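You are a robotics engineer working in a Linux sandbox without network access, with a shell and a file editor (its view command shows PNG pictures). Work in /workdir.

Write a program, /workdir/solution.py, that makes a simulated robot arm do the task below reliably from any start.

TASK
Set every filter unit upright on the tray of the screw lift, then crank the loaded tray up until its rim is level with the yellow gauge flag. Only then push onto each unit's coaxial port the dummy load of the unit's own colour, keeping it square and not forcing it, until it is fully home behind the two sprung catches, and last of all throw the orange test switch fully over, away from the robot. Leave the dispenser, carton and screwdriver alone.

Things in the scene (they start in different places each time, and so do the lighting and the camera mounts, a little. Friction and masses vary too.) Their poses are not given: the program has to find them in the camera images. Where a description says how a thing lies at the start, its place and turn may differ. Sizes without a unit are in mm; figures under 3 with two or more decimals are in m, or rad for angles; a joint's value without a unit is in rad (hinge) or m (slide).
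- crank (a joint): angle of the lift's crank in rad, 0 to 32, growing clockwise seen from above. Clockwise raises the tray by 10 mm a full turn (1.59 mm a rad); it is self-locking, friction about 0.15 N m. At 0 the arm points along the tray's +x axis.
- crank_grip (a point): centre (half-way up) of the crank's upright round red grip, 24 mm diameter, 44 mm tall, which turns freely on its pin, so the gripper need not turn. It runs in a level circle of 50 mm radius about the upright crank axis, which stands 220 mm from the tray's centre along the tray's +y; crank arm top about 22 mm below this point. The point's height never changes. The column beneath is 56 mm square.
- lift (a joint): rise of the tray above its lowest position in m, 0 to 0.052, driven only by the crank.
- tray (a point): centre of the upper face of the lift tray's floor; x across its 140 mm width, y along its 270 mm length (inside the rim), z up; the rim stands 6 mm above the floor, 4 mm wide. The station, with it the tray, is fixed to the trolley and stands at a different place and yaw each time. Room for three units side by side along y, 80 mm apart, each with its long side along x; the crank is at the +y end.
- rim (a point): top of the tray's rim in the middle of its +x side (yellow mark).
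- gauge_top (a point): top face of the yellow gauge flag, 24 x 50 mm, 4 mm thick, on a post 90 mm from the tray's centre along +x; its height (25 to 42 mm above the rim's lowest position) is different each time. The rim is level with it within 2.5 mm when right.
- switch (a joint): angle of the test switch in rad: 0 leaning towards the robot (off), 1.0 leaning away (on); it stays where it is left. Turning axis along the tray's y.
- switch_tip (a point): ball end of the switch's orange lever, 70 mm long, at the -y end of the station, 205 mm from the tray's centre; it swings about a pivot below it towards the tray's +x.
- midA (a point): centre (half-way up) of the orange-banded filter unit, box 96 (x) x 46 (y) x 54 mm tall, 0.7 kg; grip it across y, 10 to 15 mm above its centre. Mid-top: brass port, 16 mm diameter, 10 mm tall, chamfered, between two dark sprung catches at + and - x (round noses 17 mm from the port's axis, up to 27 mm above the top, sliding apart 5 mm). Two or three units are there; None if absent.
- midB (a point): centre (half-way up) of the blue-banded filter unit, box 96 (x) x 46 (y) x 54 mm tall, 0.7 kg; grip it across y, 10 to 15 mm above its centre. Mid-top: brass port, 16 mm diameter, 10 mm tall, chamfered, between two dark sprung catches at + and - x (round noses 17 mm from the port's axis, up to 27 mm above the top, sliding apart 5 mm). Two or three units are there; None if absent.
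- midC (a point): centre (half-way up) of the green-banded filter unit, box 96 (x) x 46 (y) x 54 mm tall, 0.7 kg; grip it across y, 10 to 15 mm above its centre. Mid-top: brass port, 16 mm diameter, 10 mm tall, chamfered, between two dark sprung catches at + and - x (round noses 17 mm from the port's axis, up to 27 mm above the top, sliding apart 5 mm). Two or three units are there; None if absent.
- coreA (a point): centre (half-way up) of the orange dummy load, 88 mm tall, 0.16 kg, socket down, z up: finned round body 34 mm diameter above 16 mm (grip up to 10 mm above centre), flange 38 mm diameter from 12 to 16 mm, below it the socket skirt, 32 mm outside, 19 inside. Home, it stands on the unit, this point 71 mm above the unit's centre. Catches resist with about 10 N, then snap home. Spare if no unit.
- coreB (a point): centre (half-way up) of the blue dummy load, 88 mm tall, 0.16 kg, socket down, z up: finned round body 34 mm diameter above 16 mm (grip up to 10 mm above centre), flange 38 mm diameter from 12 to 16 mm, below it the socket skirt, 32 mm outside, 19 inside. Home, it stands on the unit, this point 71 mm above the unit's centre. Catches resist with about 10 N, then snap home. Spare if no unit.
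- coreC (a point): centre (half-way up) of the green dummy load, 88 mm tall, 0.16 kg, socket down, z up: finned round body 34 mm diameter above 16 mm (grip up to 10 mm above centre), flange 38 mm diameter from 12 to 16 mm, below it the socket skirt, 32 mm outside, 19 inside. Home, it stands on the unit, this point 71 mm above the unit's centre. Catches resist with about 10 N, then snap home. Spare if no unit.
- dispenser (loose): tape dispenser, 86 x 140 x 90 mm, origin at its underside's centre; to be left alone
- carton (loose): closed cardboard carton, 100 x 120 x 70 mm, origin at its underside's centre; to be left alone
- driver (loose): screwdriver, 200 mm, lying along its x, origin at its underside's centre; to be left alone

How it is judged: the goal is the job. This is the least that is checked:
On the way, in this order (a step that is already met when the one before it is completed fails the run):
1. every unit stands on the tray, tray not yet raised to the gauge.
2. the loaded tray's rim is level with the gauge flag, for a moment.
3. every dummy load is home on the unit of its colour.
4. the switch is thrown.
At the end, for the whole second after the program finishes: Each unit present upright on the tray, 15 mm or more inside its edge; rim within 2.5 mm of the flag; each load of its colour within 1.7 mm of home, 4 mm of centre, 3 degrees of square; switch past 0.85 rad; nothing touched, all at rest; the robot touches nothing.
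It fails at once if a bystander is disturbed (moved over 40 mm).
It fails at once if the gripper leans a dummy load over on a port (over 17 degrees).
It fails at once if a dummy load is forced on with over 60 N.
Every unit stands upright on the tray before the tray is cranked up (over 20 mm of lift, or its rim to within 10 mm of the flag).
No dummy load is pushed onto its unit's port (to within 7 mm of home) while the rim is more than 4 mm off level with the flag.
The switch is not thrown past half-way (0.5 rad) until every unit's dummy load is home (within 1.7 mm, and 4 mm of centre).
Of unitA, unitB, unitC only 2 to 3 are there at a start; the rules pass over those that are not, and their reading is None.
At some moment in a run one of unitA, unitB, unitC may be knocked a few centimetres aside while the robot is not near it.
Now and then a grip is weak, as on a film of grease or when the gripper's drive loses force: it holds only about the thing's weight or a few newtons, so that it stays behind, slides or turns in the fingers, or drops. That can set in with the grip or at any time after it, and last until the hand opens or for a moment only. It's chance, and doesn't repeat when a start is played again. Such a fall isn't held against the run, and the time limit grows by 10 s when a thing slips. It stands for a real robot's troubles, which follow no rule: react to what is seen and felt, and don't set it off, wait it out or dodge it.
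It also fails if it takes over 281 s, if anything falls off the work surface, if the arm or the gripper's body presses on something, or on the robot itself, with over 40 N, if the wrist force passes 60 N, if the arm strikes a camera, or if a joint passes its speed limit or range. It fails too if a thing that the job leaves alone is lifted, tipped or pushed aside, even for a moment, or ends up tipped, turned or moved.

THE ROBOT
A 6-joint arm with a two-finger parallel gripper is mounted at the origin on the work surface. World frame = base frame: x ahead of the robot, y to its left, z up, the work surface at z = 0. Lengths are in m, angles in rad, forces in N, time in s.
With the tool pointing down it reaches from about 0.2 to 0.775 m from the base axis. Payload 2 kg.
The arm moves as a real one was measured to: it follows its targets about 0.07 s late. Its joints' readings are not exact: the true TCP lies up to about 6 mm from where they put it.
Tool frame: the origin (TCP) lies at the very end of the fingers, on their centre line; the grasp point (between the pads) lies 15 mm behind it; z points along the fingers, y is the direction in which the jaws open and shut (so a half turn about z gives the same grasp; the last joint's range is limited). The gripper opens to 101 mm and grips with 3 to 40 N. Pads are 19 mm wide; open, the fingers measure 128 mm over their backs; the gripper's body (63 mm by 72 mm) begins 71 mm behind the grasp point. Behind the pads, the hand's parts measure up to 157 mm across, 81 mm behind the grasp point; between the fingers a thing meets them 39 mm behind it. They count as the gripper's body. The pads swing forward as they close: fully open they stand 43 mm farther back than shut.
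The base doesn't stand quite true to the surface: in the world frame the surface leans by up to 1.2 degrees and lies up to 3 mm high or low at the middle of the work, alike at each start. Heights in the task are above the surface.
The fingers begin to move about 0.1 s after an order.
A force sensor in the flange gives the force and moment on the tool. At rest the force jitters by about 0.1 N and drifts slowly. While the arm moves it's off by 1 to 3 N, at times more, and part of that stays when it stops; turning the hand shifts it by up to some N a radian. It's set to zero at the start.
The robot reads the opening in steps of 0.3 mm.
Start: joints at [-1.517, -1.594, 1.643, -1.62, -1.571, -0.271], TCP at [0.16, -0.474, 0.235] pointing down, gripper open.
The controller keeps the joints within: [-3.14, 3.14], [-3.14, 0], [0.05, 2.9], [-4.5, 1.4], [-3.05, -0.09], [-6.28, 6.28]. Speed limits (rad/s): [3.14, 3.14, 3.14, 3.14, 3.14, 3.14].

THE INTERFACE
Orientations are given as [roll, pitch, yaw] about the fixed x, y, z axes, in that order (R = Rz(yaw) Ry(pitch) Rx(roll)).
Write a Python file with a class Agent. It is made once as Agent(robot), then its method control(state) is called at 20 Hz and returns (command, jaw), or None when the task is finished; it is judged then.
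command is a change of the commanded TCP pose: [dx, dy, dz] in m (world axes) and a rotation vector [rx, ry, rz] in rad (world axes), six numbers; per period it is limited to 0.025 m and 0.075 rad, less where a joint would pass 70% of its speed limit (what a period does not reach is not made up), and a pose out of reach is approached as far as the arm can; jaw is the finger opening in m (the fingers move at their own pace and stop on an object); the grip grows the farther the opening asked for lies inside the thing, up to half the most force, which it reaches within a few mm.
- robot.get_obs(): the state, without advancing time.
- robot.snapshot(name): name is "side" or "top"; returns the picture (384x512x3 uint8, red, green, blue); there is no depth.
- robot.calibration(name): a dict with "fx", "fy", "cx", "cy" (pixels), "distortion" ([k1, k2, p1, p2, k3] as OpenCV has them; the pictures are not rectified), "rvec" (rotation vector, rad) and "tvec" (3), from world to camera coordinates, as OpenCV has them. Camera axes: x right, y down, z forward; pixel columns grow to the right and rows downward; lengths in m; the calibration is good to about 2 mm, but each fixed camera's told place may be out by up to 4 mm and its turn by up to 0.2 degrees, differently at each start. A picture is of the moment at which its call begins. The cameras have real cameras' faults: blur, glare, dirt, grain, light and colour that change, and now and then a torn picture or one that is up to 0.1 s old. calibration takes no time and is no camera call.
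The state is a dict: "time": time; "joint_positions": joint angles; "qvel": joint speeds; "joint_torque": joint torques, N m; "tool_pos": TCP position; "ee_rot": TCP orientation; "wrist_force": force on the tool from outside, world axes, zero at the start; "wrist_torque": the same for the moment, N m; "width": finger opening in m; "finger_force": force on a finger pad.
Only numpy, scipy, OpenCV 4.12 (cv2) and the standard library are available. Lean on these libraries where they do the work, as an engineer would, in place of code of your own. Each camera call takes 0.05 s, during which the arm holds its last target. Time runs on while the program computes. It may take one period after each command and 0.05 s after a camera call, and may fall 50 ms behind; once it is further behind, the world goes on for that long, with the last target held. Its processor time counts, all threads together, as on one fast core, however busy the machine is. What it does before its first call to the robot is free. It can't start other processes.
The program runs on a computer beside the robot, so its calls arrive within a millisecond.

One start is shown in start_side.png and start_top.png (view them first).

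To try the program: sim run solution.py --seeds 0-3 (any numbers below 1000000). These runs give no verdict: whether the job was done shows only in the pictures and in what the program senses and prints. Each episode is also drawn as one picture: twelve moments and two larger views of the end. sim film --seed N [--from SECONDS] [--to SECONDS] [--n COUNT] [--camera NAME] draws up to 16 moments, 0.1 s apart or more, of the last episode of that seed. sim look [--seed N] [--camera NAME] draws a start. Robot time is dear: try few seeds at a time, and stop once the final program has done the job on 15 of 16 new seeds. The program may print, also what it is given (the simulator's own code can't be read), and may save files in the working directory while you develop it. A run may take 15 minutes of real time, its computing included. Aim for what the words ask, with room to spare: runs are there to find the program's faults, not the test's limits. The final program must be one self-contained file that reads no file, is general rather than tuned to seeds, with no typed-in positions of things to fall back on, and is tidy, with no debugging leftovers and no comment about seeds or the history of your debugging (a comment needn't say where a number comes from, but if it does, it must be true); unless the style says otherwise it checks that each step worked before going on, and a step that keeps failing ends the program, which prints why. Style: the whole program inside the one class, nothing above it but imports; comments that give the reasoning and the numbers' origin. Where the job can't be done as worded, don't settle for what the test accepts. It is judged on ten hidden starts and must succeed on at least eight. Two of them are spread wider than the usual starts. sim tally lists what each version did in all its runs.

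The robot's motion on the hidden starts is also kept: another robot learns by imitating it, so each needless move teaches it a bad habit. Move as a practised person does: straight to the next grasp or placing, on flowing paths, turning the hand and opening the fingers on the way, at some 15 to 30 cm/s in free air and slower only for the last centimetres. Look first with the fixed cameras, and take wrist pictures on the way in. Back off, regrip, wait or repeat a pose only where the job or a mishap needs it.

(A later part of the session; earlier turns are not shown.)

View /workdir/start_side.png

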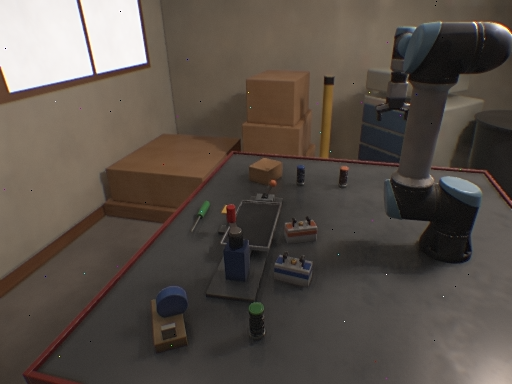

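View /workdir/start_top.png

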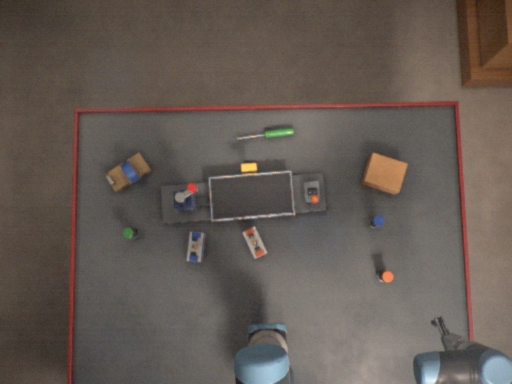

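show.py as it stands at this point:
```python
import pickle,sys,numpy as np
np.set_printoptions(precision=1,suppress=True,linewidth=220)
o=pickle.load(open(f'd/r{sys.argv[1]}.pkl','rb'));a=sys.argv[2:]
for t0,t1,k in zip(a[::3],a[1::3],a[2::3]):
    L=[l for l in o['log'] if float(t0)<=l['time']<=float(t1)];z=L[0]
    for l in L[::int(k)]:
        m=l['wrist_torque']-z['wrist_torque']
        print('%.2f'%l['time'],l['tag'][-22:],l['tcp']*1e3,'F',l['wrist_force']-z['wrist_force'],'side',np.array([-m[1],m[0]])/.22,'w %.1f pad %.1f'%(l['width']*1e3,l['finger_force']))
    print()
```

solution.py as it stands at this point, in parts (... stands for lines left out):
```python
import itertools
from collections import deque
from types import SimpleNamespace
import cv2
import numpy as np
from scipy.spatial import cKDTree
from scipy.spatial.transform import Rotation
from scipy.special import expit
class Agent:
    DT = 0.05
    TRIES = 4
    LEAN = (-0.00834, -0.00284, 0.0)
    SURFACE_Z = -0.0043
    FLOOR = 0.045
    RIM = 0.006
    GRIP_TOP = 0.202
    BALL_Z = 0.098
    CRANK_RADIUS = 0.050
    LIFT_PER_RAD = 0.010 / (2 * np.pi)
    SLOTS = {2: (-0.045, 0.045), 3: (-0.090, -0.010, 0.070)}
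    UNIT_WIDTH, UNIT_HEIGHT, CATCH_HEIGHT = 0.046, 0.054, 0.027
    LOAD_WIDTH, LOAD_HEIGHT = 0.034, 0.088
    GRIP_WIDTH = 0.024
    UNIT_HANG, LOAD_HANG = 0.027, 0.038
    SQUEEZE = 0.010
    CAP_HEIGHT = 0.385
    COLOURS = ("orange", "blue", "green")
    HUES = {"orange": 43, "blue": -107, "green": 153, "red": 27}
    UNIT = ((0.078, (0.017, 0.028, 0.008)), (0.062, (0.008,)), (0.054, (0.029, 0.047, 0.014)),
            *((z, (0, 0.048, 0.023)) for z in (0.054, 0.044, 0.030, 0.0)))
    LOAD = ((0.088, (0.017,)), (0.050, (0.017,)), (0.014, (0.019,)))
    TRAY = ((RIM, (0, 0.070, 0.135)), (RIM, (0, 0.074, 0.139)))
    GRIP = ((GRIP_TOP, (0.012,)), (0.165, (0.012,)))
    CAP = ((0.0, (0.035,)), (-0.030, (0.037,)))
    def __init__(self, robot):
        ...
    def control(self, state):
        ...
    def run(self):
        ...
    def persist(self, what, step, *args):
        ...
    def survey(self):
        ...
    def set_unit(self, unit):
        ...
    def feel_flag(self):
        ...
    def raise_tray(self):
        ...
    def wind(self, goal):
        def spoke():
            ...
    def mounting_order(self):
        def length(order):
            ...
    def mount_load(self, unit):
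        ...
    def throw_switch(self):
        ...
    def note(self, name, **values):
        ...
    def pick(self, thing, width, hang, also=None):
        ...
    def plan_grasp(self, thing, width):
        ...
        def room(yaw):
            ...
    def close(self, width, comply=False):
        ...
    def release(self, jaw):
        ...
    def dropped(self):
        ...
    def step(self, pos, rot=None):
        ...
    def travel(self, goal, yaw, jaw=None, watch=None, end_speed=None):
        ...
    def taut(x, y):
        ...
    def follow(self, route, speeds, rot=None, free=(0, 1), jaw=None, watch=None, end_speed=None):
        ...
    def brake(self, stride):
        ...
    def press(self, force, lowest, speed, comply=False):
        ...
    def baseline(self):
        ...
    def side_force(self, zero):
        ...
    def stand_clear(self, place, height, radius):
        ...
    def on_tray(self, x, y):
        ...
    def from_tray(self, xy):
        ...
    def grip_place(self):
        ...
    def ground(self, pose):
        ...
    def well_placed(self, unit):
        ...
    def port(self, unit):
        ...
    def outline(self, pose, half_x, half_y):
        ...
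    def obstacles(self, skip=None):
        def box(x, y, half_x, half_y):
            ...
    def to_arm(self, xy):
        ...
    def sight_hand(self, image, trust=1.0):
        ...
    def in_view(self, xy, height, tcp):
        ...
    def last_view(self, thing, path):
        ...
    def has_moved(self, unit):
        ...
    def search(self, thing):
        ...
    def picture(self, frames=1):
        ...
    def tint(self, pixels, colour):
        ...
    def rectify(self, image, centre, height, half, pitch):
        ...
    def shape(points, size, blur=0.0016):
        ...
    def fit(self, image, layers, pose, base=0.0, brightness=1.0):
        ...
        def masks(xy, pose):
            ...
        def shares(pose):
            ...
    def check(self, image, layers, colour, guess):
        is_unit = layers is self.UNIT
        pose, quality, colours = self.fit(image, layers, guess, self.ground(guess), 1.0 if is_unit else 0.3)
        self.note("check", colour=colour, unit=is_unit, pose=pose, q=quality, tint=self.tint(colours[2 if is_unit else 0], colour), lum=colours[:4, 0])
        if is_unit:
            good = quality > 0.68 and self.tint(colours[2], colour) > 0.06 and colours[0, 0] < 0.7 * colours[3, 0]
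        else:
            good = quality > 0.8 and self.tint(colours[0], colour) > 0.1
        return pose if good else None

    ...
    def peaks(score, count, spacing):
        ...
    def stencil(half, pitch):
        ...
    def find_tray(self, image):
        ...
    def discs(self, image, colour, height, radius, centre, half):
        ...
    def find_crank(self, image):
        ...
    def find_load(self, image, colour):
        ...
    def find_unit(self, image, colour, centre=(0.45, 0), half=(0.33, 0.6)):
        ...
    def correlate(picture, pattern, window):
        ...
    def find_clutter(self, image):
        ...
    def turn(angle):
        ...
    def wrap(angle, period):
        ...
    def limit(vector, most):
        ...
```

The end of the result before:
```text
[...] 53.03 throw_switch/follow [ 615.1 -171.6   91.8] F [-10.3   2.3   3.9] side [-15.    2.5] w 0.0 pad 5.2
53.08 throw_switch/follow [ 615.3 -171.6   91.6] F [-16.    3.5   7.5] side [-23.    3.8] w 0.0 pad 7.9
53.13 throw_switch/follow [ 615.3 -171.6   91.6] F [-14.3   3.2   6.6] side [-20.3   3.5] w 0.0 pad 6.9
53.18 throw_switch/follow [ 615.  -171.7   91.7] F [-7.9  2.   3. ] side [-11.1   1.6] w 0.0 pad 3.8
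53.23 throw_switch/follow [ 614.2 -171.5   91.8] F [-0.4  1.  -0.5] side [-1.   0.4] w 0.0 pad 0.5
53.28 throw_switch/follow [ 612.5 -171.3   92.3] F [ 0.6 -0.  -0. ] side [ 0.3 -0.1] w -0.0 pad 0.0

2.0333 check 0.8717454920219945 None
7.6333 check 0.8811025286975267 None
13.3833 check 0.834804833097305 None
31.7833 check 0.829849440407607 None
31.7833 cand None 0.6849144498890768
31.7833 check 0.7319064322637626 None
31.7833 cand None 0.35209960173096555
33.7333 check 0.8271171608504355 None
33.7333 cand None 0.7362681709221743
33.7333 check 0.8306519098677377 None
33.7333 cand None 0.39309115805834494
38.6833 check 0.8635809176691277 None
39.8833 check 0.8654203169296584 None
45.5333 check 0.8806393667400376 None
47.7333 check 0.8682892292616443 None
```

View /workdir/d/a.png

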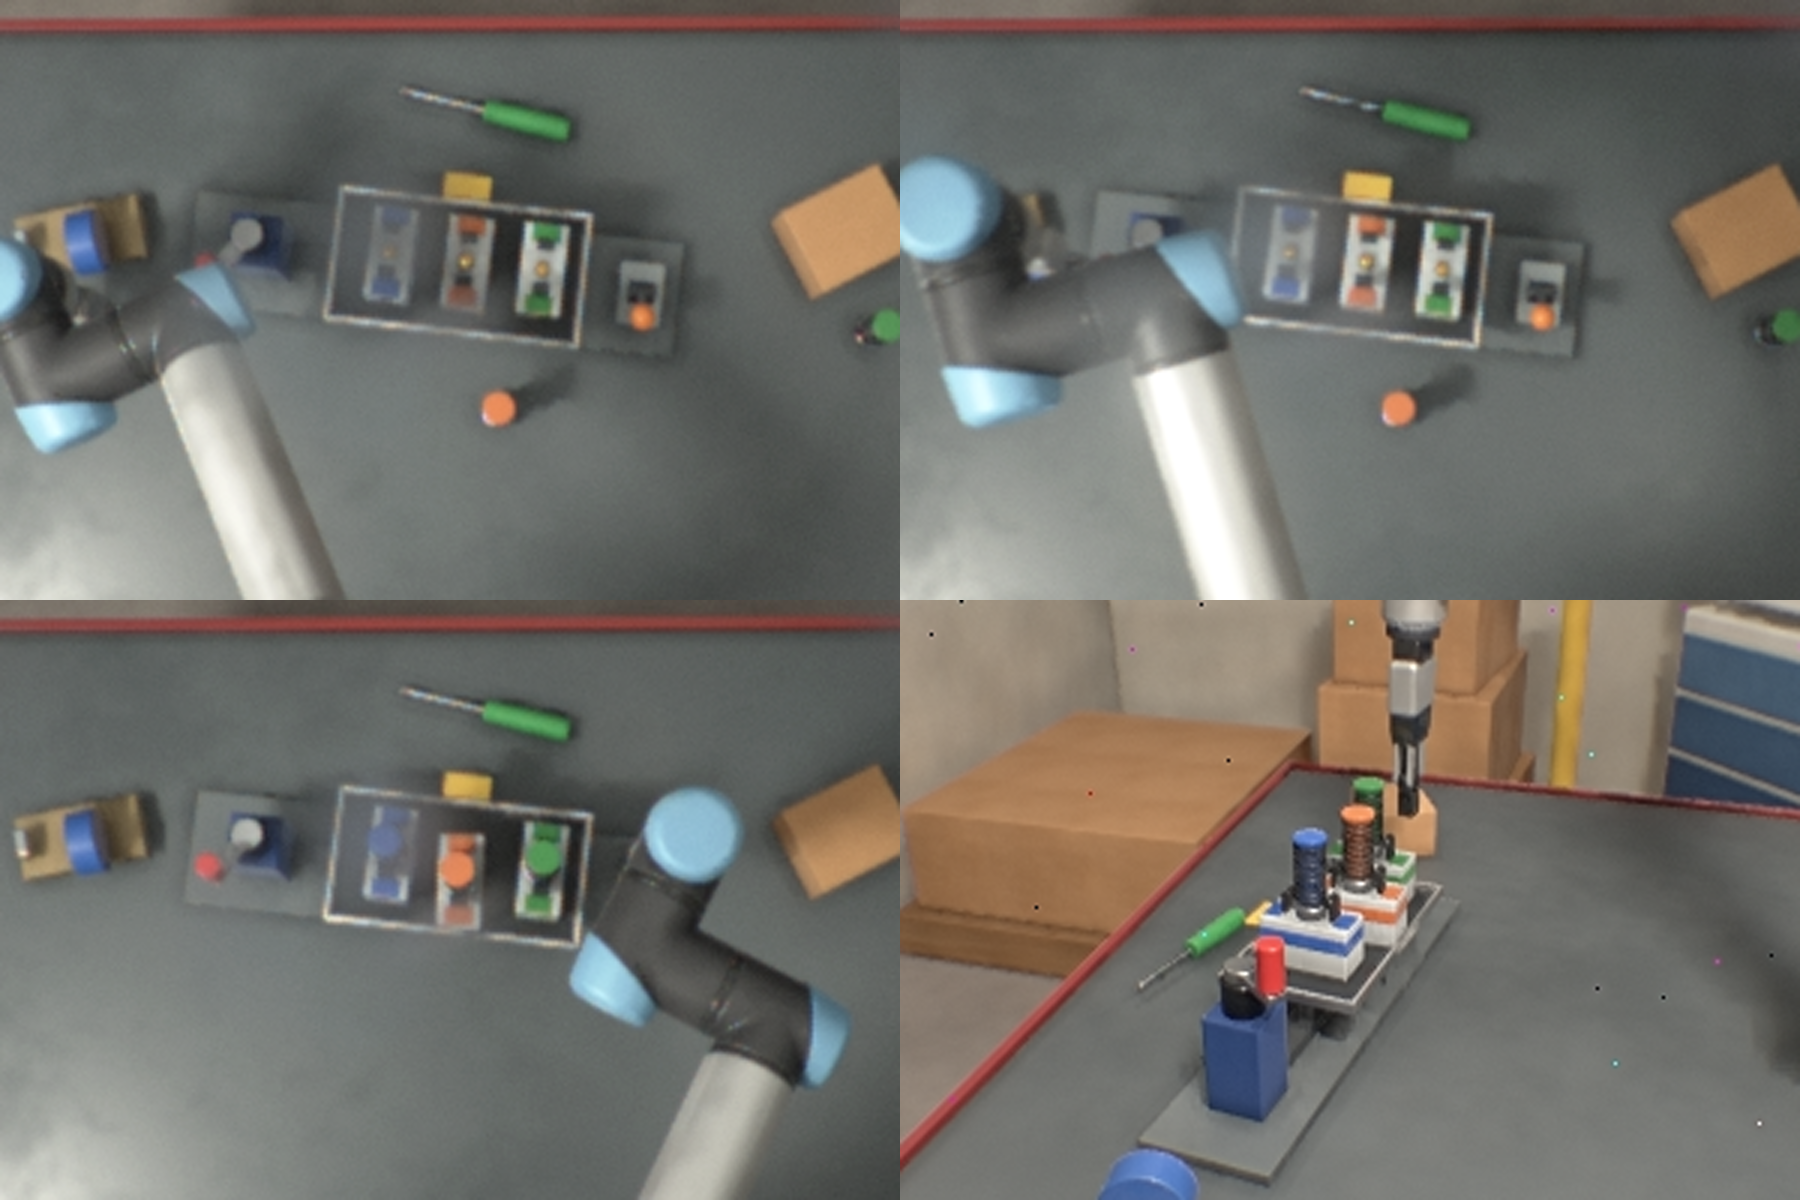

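```bash
cd /workdir; python3 show.py 844910 42.3 45.0 3 47.5 51.5 4; python3 - <<'E'
import pickle,cv2,numpy as np
o=pickle.load(open('/workdir/d/r844910.pkl','rb'))
P=[p for p in o['pics'] if p[0]>39.5];print([p[0] for p in P])
c=lambda im:cv2.resize(im[130:260,150:350,::-1],None,fx=3,fy=3,interpolation=cv2.INTER_CUBIC)
cv2.imwrite('/workdir/d/a.png',np.vstack([np.hstack([c(p[3]) for p in P[i:i+3]]) for i in (0,3)]))
for t,n,v in o['notes']:
    if n in('check',) and 30<t<35: print(t,n,v)
E
sim film --seed 0 --from 42.4 --to 53 --n 16 --camera top
```

View /workdir/d/a.png

```text
42.33 mount_load/release [631.9  22.9 172.2] F [0. 0. 0.] side [-0.  0.] w 33.2 pad 20.3
42.53 oad/pick/travel/follow [631.2  22.7 174.2] F [ 0.9 -1.  -9.3] side [ 1.2 -2.7] w 44.7 pad 0.0
42.68 oad/pick/travel/follow [631.   22.8 176.1] F [  1.9  -0.8 -11. ] side [ 1.3 -2.7] w 50.1 pad 0.0
42.83 oad/pick/travel/follow [630.9  22.8 192.8] F [  1.9  -0.9 -10.5] side [ 1.2 -2.7] w 50.1 pad 0.0
42.98 oad/pick/travel/follow [631.2  22.3 221.7] F [ 1.4  0.7 -9.3] side [ 1.2 -2.2] w 55.2 pad 0.0
43.13 oad/pick/travel/follow [629.6  10.7 243.6] F [ 1.   1.3 -9. ] side [ 1.4 -1.5] w 60.9 pad 0.0
43.28 oad/pick/travel/follow [624.5 -24.2 246.6] F [ 0.7 -1.1 -8. ] side [ 1.3 -2.4] w 60.9 pad 0.0
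43.43 oad/pick/travel/follow [618.5 -64.5 237.7] F [ 0.7 -1.  -8.8] side [ 1.2 -2.6] w 60.9 pad 0.0
43.58 oad/pick/travel/follow [ 612.7 -104.   224.6] F [ 1.7 -0.2 -9.9] side [ 1.3 -2.6] w 60.9 pad 0.0
43.73 oad/pick/travel/follow [ 606.9 -143.4  211.3] F [-0.2  0.7 -8.7] side [ 1.2 -2.4] w 60.9 pad 0.0
43.88 oad/pick/travel/follow [ 601.1 -182.8  197.9] F [ 1.8 -1.1 -9.2] side [ 1.3 -2.7] w 60.9 pad 0.0
44.03 oad/pick/travel/follow [ 595.3 -222.2  184.8] F [ 1.1 -1.2 -8.5] side [ 1.3 -2.7] w 60.9 pad 0.0
44.18 oad/pick/travel/follow [ 589.5 -261.6  171.5] F [ 1.8  0.2 -9. ] side [ 1.2 -2.5] w 60.9 pad 0.0
44.33 oad/pick/travel/follow [ 583.7 -301.1  158.2] F [ -1.   -0.9 -10.6] side [ 1.1 -2.7] w 60.9 pad 0.0
44.48 oad/pick/travel/follow [ 577.9 -340.5  145. ] F [ 1.2  0.3 -9.8] side [ 1.3 -2.7] w 60.9 pad 0.0
44.63 oad/pick/travel/follow [ 572.2 -379.9  131.7] F [  1.9  -2.1 -10.2] side [ 1.2 -2.6] w 60.9 pad 0.0
44.78 oad/pick/travel/follow [ 566.7 -416.8  117.8] F [ 0.2 -1.6 -9.4] side [ 1.1 -3.5] w 60.9 pad 0.0
44.93 oad/pick/travel/follow [ 564.  -434.4   99.2] F [ 1.5 -1.1 -9.6] side [ 1.2 -3.3] w 60.9 pad 0.0

47.53 unt_load/travel/follow [ 596.5 -225.   199.6] F [0. 0. 0.] side [-0.  0.] w 33.8 pad 18.2
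47.73 unt_load/travel/follow [ 604.8 -171.1  212.5] F [-0.7  1.1  0.7] side [-0.1  0. ] w 33.8 pad 18.2
47.98 unt_load/travel/follow [ 613.2 -117.2  223. ] F [1.  1.1 0.9] side [-0.  -0.1] w 33.8 pad 18.2
48.18 unt_load/travel/follow [620.7 -68.5 221.8] F [0.7 1.9 1.5] side [0.2 1.6] w 33.8 pad 18.2
48.38 unt_load/travel/follow [622.4 -56.7 208.2] F [0.3 1.4 1.1] side [0.  0.2] w 33.8 pad 18.2
48.58 mount_load/press [622.4 -56.9 200.2] F [-0.3  1.2  1.8] side [0.  0.2] w 33.8 pad 18.2
48.78 mount_load/press [622.4 -56.9 195.3] F [0.2 1.7 1.1] side [0.1 0.2] w 33.8 pad 18.2
48.98 mount_load/press [622.4 -56.9 190.3] F [0.2 1.3 1.8] side [0.  0.3] w 33.8 pad 18.2
49.18 mount_load/press [622.5 -56.8 185.5] F [-2.8  3.4  8.7] side [-2.5  3.1] w 33.5 pad 17.0
49.38 mount_load/press [622.1 -56.8 180.9] F [-0.4  1.4  4.1] side [-1.2  0.4] w 33.5 pad 17.8
49.58 mount_load/press [621.9 -56.8 175.7] F [-0.7  1.2  1.7] side [-1.  -0.2] w 33.5 pad 18.3
49.78 mount_load/press [622.2 -56.4 171.8] F [-3.   5.5 21.6] side [-4.2  7.1] w 33.5 pad 18.0
50.03 mount_load/release [621.5 -56.3 173.9] F [0.2 1.1 3.3] side [-0.   0.1] w 38.3 pad 0.0
50.23 w_switch/travel/follow [621.3 -56.3 175.9] F [-0.   1.7  2. ] side [-0.   0.2] w 50.1 pad 0.0
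50.43 w_switch/travel/follow [621.3 -56.3 201.7] F [-0.6  1.3  1.7] side [-0.1  0.1] w 50.1 pad 0.0
50.63 w_switch/travel/follow [618.4 -60.6 238. ] F [-0.5  2.7  3.3] side [0.6 1.1] w 32.2 pad 0.0
50.83 w_switch/travel/follow [593.5 -93.9 247.3] F [-1.3  2.3  3.9] side [-0.1  0.1] w 7.0 pad 0.0
51.03 w_switch/travel/follow [ 568.7 -127.3  224.1] F [-0.5  0.8  4.3] side [-0.3 -0.1] w -0.0 pad 0.0
51.23 w_switch/travel/follow [ 553.  -147.7  174.9] F [0.5 1.5 2.8] side [-0.1  0.1] w -0.0 pad 0.0
51.43 w_switch/travel/follow [ 542.4 -161.5  130.8] F [-0.2  1.3  2.3] side [-0.3 -0.2] w -0.0 pad 0.0

[39.8833, 42.3833, 45.5333, 45.6833, 47.7333, 49.9333]
31.7833 check {'colour': 'blue', 'unit': True, 'pose': array([ 0.6418119 ,  0.10733109, -0.13877295]), 'q': np.float64(0.829849440407607), 'tint': np.float32(0.2553561), 'lum': array([0.91229411, 1.13331376, 1.04566857, 1.19147787])}
31.7833 check {'colour': 'blue', 'unit': True, 'pose': array([ 0.64186549,  0.10737661, -0.13925126]), 'q': np.float64(0.7319064322637626), 'tint': np.float32(0.25345856), 'lum': array([0.916128  , 1.13181766, 1.04889247, 1.19149586])}
33.7333 check {'colour': 'blue', 'unit': True, 'pose': array([ 0.64171913,  0.10768068, -0.1401317 ]), 'q': np.float64(0.8271171608504355), 'tint': np.float32(0.33381104), 'lum': array([1.10843199, 1.40434975, 1.25897861, 1.52742391])}
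33.7333 check {'colour': 'blue', 'unit': True, 'pose': array([ 0.64171663,  0.10764481, -0.14183233]), 'q': np.float64(0.8306519098677377), 'tint': np.float32(0.34958997), 'lum': array([1.08359611, 1.39440192, 1.22556099, 1.50886596])}
picture: /workdir/pics/part_0_0.png
```

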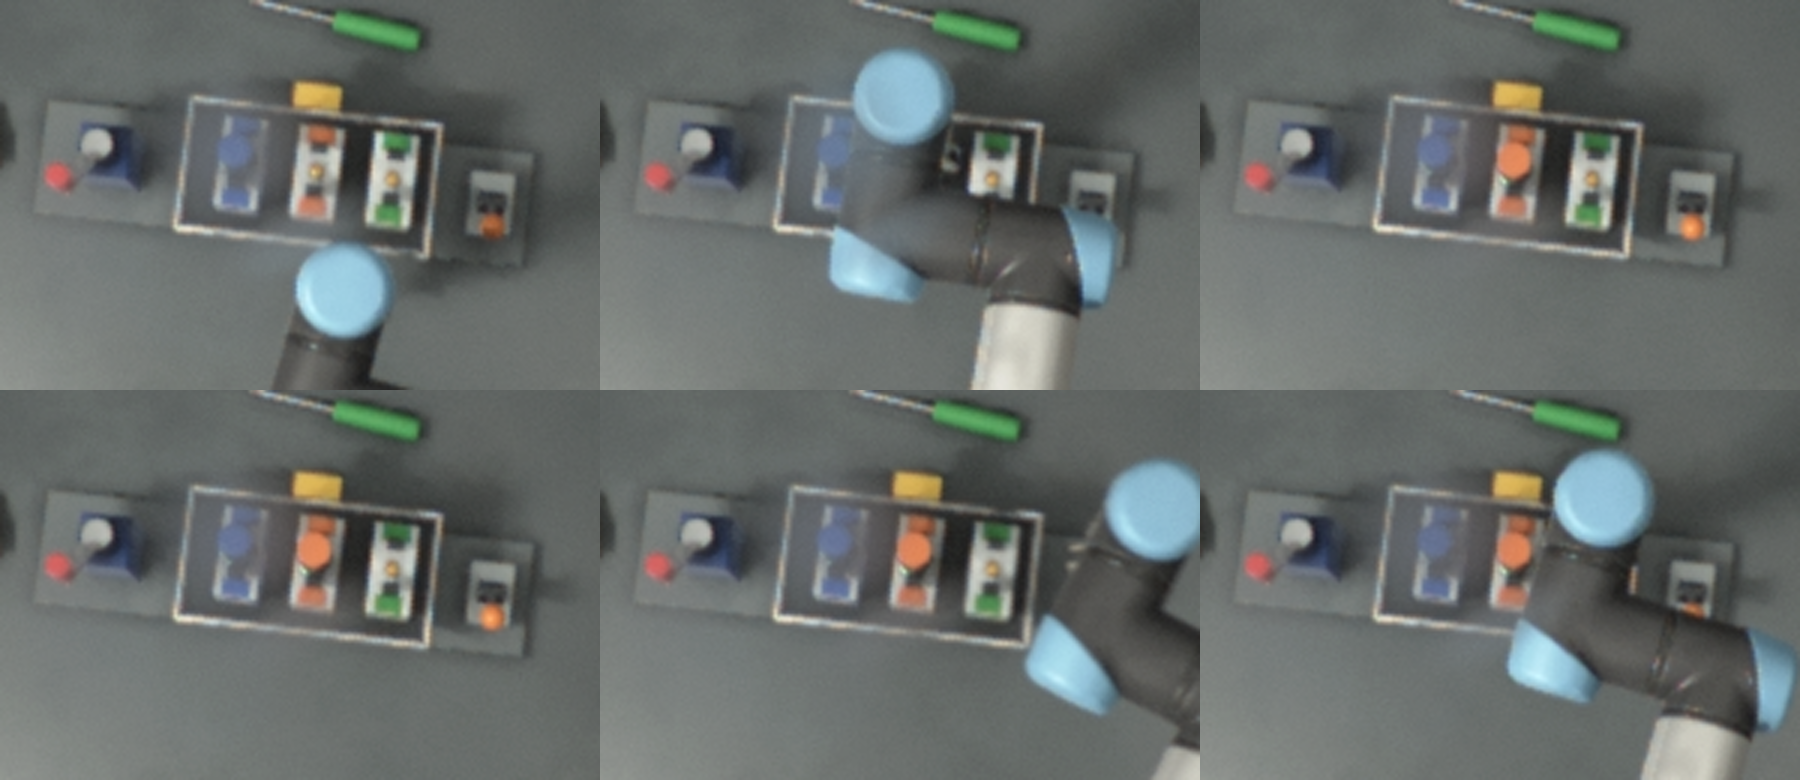

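```bash
cd /workdir; sim film --seed 0 --from 50.4 --to 55.2 --n 16 --camera top
```

```text
picture: /workdir/pics/part_1_0.png
```

View /workdir/pics/part_1_0.png

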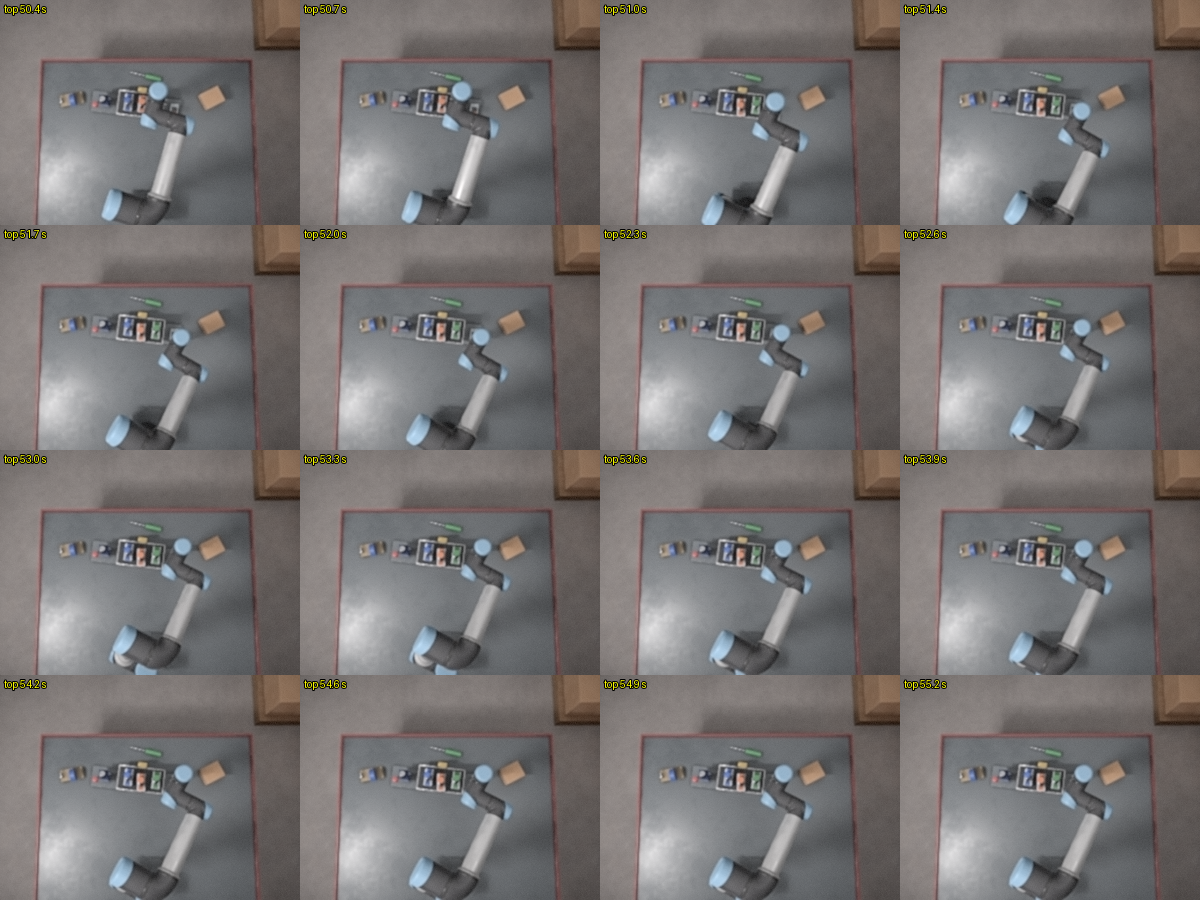

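```bash
cd /workdir; sed -i 's/colours\[0, 0\] < 0.7 \* colours/colours[0, 0] < 0.9 * colours/' solution.py; sed -i "s/QUIET = (/QUIET = ('cap', 'wind0', /" tail.py; cat solution.py tail.py > dev.py; sim run dev.py --seeds 1-8
```

```text
seed 1: ran (43.92 s, 0.77 s of it while the program computed)
  peaks (forces smoothed over 0.04 s; joint_speed as a share of its limit): {'wrist_N': 21.44, 'joint_speed': 0.28}
  printed:
    2.8 look d=[ 0.  -0.  -0.5] dist=112.8
    4.4 pick jaw=73.0 yaw=-0.22 in_hand=3.4 w=45.6 f=19.6
    6.7 set error=0.1
    7.6 look d=[-0.3  0.2  3.7] dist=212.8
    9.6 pick jaw=73.0 yaw=-0.09 in_hand=0.2 w=45.6 f=21.5
    12.4 set error=0.1
    14.5 flag flag=90.5
    24.2 wind1 centre=[602.9 219.2] crank=24.8
    26.7 look d=[-0.8  0.8 -5. ] dist=437.3
    27.2 pick jaw=61.0 yaw=0.11 in_hand=-0.1 w=33.8 f=17.6
    28.8 look d=[-0.4  0.3  3.6] dist=220.6
    31.4 mount error=1.1 shift=[ 0.2 -1.1] in_hand=-0.1
    34.4 look d=[-0.6  0.2  0. ] dist=316.2
    34.9 pick jaw=61.0 yaw=-0.16 in_hand=-0.3 w=33.2 f=20.6
    36.4 look d=[-0.1  0.1 -1.2] dist=125.4
    38.5 mount error=1.7 shift=[ 0.4 -0.1] in_hand=-0.3
    41.8 switch gone=76.1
    Done.
    key 876562
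seed 2: ran (56.22 s, 0.87 s of it while the program computed)
  peaks (forces smoothed over 0.04 s; joint_speed as a share of its limit): {'wrist_N': 21.22, 'joint_speed': 0.32}
  printed:
    2.3 look d=[-0.  -0.1  4. ] dist=102.3
    4.0 pick jaw=73.0 yaw=0.18 in_hand=-1.7 w=45.6 f=19.7
    7.0 set error=0.3
    7.0 noview
    9.8 pick jaw=73.0 yaw=0.02 in_hand=-0.1 w=45.6 f=19.8
    13.2 set error=0.1
    14.4 look d=[ 0.2 -0.1 -2.9] dist=184.9
    16.3 pick jaw=73.0 yaw=0.42 in_hand=1.3 w=45.6 f=20.9
    19.5 set error=0.5
    22.1 flag flag=80.4
    30.0 wind1 centre=[625.6 278.2] crank=18.5
    32.8 look d=[-1.1 -0.5  0.3] dist=359.7
    33.3 pick jaw=61.0 yaw=-0.1 in_hand=-0.2 w=33.5 f=20.1
    34.9 look d=[ 0.  -0.   0.6] dist=129.8
    37.0 mount error=1.7 shift=[-0.5 -0.4] in_hand=-0.2
    39.5 look d=[ 0.7 -1.2  1.6] dist=327.8
    40.0 pick jaw=61.0 yaw=-0.1 in_hand=0.0 w=33.2 f=20.2
    41.5 look d=[ 0.  -0.  -0.1] dist=132.8
    43.6 mount error=1.7 shift=[ 0.3 -0.2] in_hand=0.0
    46.1 look d=[  1.4  -1.5 -21.4] dist=304.3
    46.6 pick jaw=61.0 yaw=-0.1 in_hand=-0.2 w=34.1 f=17.6
    48.0 look d=[-0.  -0.1  2. ] dist=135.3
    50.7 mount error=1.0 shift=[-1.   0.9] in_hand=-0.2
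    54.0 switch gone=74.0
    Done.
    key 248562
seed 3: ran (64.08 s, 1.12 s of it while the program computed)
  peaks (forces smoothed over 0.04 s; joint_speed as a share of its limit): {'wrist_N': 22.92, 'joint_speed': 0.24}
  printed:
    2.4 look d=[ 0.1 -0.  -3.9] dist=104.0
    4.0 pick jaw=73.0 yaw=0.08 in_hand=1.2 w=45.6 f=18.6
    5.9 set error=5.1
    9.1 look d=[ 0.1 -0.1  0.6] dist=187.8
    11.0 pick jaw=73.0 yaw=0.47 in_hand=1.2 w=45.6 f=19.1
    14.2 set error=0.2
    15.8 look d=[ 0.2 -0.1 -2.6] dist=203.9
    17.8 pick jaw=73.0 yaw=0.14 in_hand=0.6 w=45.6 f=20.3
    21.4 set error=0.5
    23.8 flag flag=84.2
    32.4 wind1 centre=[604.6 183.5] crank=20.9
    34.7 look d=None dist=462.0
    34.7 relook d=[-17.3  42.  -71. ]
    The green unit has moved.
    36.2 look d=[ 0.1 -0.   2.1] dist=416.6
    36.7 pick jaw=61.0 yaw=0.02 in_hand=-0.4 w=33.2 f=20.3
    38.6 look d=[0.2 0.1 0.3] dist=119.6
    40.8 mount error=1.8 shift=[0.3 0.4] in_hand=-0.4
    43.6 look d=None dist=405.5
    43.6 relook d=[  -3.    23.4 -210.8]
    The blue unit has moved.
    45.1 look d=[-0.2 -0.2 -1.9] dist=428.3
    45.6 pick jaw=61.0 yaw=0.02 in_hand=-1.0 w=33.2 f=24.3
    47.6 look d=[-0.   0.  -0.5] dist=109.1
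    50.1 mount error=1.3 shift=[-1.1  0.8] in_hand=-1.0
    53.1 look d=[-0.1 -1.6 -0.3] dist=435.5
    53.6 pick jaw=61.0 yaw=0.02 in_hand=-0.5 w=33.2 f=26.8
    55.5 look d=[-0.   0.   0.6] dist=135.1
    58.1 mount error=1.5 shift=[-0.9  0.4] in_hand=-0.5
    61.8 switch gone=76.9
    Done.
    key 571571
seed 4: ran (40.37 s, 0.82 s of it while the program computed)
  peaks (forces smoothed over 0.04 s; joint_speed as a share of its limit): {'wrist_N': 13.77, 'joint_speed': 0.31}
  printed:
    2.2 look d=[ 0.  -0.   1.4] dist=95.3
    3.8 pick jaw=73.0 yaw=-0.02 in_hand=2.4 w=45.6 f=19.3
    6.3 set error=-0.1
    7.5 look d=[-0.2 -0.2  5.3] dist=191.6
    9.4 pick jaw=73.0 yaw=0.44 in_hand=-0.0 w=45.6 f=20.7
    12.4 set error=0.1
    14.4 look d=[-0.1  0.  -2.6] dist=223.5
    16.4 pick jaw=73.0 yaw=0.43 in_hand=-0.7 w=45.6 f=21.2
    20.4 set error=0.7
    22.5 flag flag=90.6
    32.1 wind1 centre=[650.8 161.3] crank=24.9
    34.7 look d=[-0.2  0.2 -4.6] dist=316.1
    35.2 pick jaw=61.0 yaw=-0.11 in_hand=-0.5 w=33.8 f=18.8
    36.7 look d=[-0.2 -0.  -0.7] dist=120.4
    39.0 mount error=-7.3 shift=[-0.1 -0. ] in_hand=-0.5
    Stopped: not home
    key 171528
seed 5: ran (57.98 s, 0.82 s of it while the program computed)
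  peaks (forces smoothed over 0.04 s; joint_speed as a share of its limit): {'wrist_N': 22.37, 'joint_speed': 0.27}
  printed:
    2.0 look d=[ 0.   0.1 -1.6] dist=74.9
    3.5 pick jaw=73.0 yaw=-0.23 in_hand=1.4 w=45.6 f=19.7
    6.6 set error=0.0
    6.6 noview
    9.0 pick jaw=73.0 yaw=0.37 in_hand=0.7 w=45.6 f=20.9
    11.8 set error=-0.2
    13.0 look d=[ 0.  -0.   1.2] dist=204.4
    15.0 pick jaw=73.0 yaw=-0.0 in_hand=0.2 w=45.6 f=19.7
    18.1 set error=0.3
    20.6 flag flag=84.2
    29.2 wind1 centre=[620.5 268.4] crank=20.9
    31.8 look d=[ -0.4  -1.6 -14. ] dist=541.2
    32.3 pick jaw=61.0 yaw=-0.06 in_hand=-0.0 w=33.2 f=20.8
    34.3 look d=[-0.4 -0.2 -2.5] dist=207.9
    36.7 mount error=2.2 shift=[1.8 0.1] in_hand=-0.0
    39.7 look d=[-0.7  0.1 -1.5] dist=475.3
    40.2 pick jaw=61.0 yaw=-0.06 in_hand=-0.9 w=33.5 f=19.2
    42.2 look d=[-0.2  0.  -3. ] dist=125.3
    44.5 mount error=1.2 shift=[-1.3  0.6] in_hand=-0.9
    47.2 look d=[-1.8 -0.6 -5.9] dist=355.0
    47.7 pick jaw=61.0 yaw=-0.06 in_hand=-0.2 w=33.5 f=19.2
    49.4 look d=[ 0.1 -0.1  0.2] dist=138.4
    52.0 mount error=1.1 shift=[1.7 0.3] in_hand=-0.2
    55.8 switch gone=77.0
    Done.
    key 525806
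seed 6: ran (31.97 s, 0.88 s of it while the program computed)
  peaks (forces smoothed over 0.04 s; joint_speed as a share of its limit): {'wrist_N': 21.25, 'joint_speed': 0.29}
  printed:
    2.0 look d=[ 0.1 -0.   3.3] dist=72.3
    3.5 pick jaw=73.0 yaw=-0.39 in_hand=3.1 w=45.6 f=20.4
    6.6 set error=0.2
    6.6 noview
    9.4 pick jaw=73.0 yaw=0.03 in_hand=0.2 w=45.6 f=19.1
    12.6 set error=-0.0
    14.8 flag flag=88.3
    24.5 wind1 centre=[569.2 280.4] crank=23.5
    26.8 look d=None dist=286.3
    26.8 relook d=None
    27.4 pick jaw=61.0 yaw=-0.02 in_hand=0.4 w=33.2 f=20.1
    28.8 look d=None dist=107.8
    28.8 relook d=None
    30.6 mount error=10.5 shift=[ 1.3 -0.5] in_hand=0.4
    Stopped: not home
    key 857367
seed 7: ran (51.98 s, 0.88 s of it while the program computed)
  peaks (forces smoothed over 0.04 s; joint_speed as a share of its limit): {'wrist_N': 21.46, 'joint_speed': 0.3}
  printed:
    2.1 look d=[-0.   0.   0.8] dist=109.9
    3.7 pick jaw=73.0 yaw=-0.35 in_hand=1.7 w=45.6 f=21.1
    6.6 set error=1.1
    6.6 noview
    9.0 pick jaw=73.0 yaw=0.3 in_hand=-0.1 w=45.6 f=20.0
    12.0 set error=-0.1
    12.7 look d=[ 0.   0.1 -6.1] dist=202.9
    14.6 pick jaw=73.0 yaw=0.02 in_hand=0.1 w=45.6 f=20.2
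    17.4 set error=0.1
    20.2 flag flag=76.8
    27.7 wind1 centre=[624.7 162. ] crank=16.2
    30.0 look d=[ -0.8  -0.8 -11.3] dist=355.4
    30.5 pick jaw=61.0 yaw=-0.06 in_hand=-0.3 w=33.2 f=20.1
    32.1 look d=[-0.1 -0.1 -1. ] dist=154.1
    34.4 mount error=1.9 shift=[ 0. -0.] in_hand=-0.3
    37.4 look d=[  1.   -1.4 -20.6] dist=465.7
    37.9 pick jaw=61.0 yaw=-0.06 in_hand=-0.3 w=33.5 f=20.1
    39.6 look d=[ 0.1 -0.1  0.3] dist=237.0
    42.3 mount error=1.1 shift=[-0.2  0.1] in_hand=-0.3
    45.2 look d=None dist=321.9
    45.2 relook d=[ -16.2  -12.  -130.7]
    The blue unit has moved.
    46.7 look d=[-0.1 -0.  -4.8] dist=301.9
    47.2 pick jaw=61.0 yaw=-0.06 in_hand=-1.2 w=34.5 f=17.7
    48.6 look d=[-0.  -0.  -1.2] dist=116.3
    50.6 mount error=4.8 shift=[-1.   0.4] in_hand=-1.2
    Stopped: not home
    key 163826
seed 8: stopped at 16.74 s: the force at the wrist passed 60 N (16.74 s, 0.76 s of it while the program computed)
  peaks (forces smoothed over 0.04 s; joint_speed as a share of its limit): {'wrist_N': 60.57, 'joint_speed': 0.27}
  printed:
    2.4 look d=[-0.6  0.2 -5.9] dist=84.8
    3.9 pick jaw=73.0 yaw=-0.32 in_hand=1.1 w=45.6 f=19.7
    6.5 set error=0.3
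    7.1 look d=[ 0.1  0.1 -1.7] dist=208.3
    9.1 pick jaw=73.0 yaw=0.09 in_hand=0.6 w=45.6 f=20.2
    11.8 set error=0.1
    12.6 look d=[ 0.  -0.  -0.3] dist=224.4
    14.6 pick jaw=73.0 yaw=-0.35 in_hand=-0.7 w=45.6 f=19.0
seed 1 drawn, picture: /workdir/pics/film_32_1.png
seed 2 drawn, picture: /workdir/pics/film_32_2.png
seed 3 drawn, picture: /workdir/pics/film_32_3.png
seed 4 drawn, picture: /workdir/pics/film_32_4.png
seed 5 drawn, picture: /workdir/pics/film_32_5.png
seed 6 drawn, picture: /workdir/pics/film_32_6.png
seed 7 drawn, picture: /workdir/pics/film_32_7.png
seed 8 drawn, picture: /workdir/pics/film_32_8.png
8 run
```

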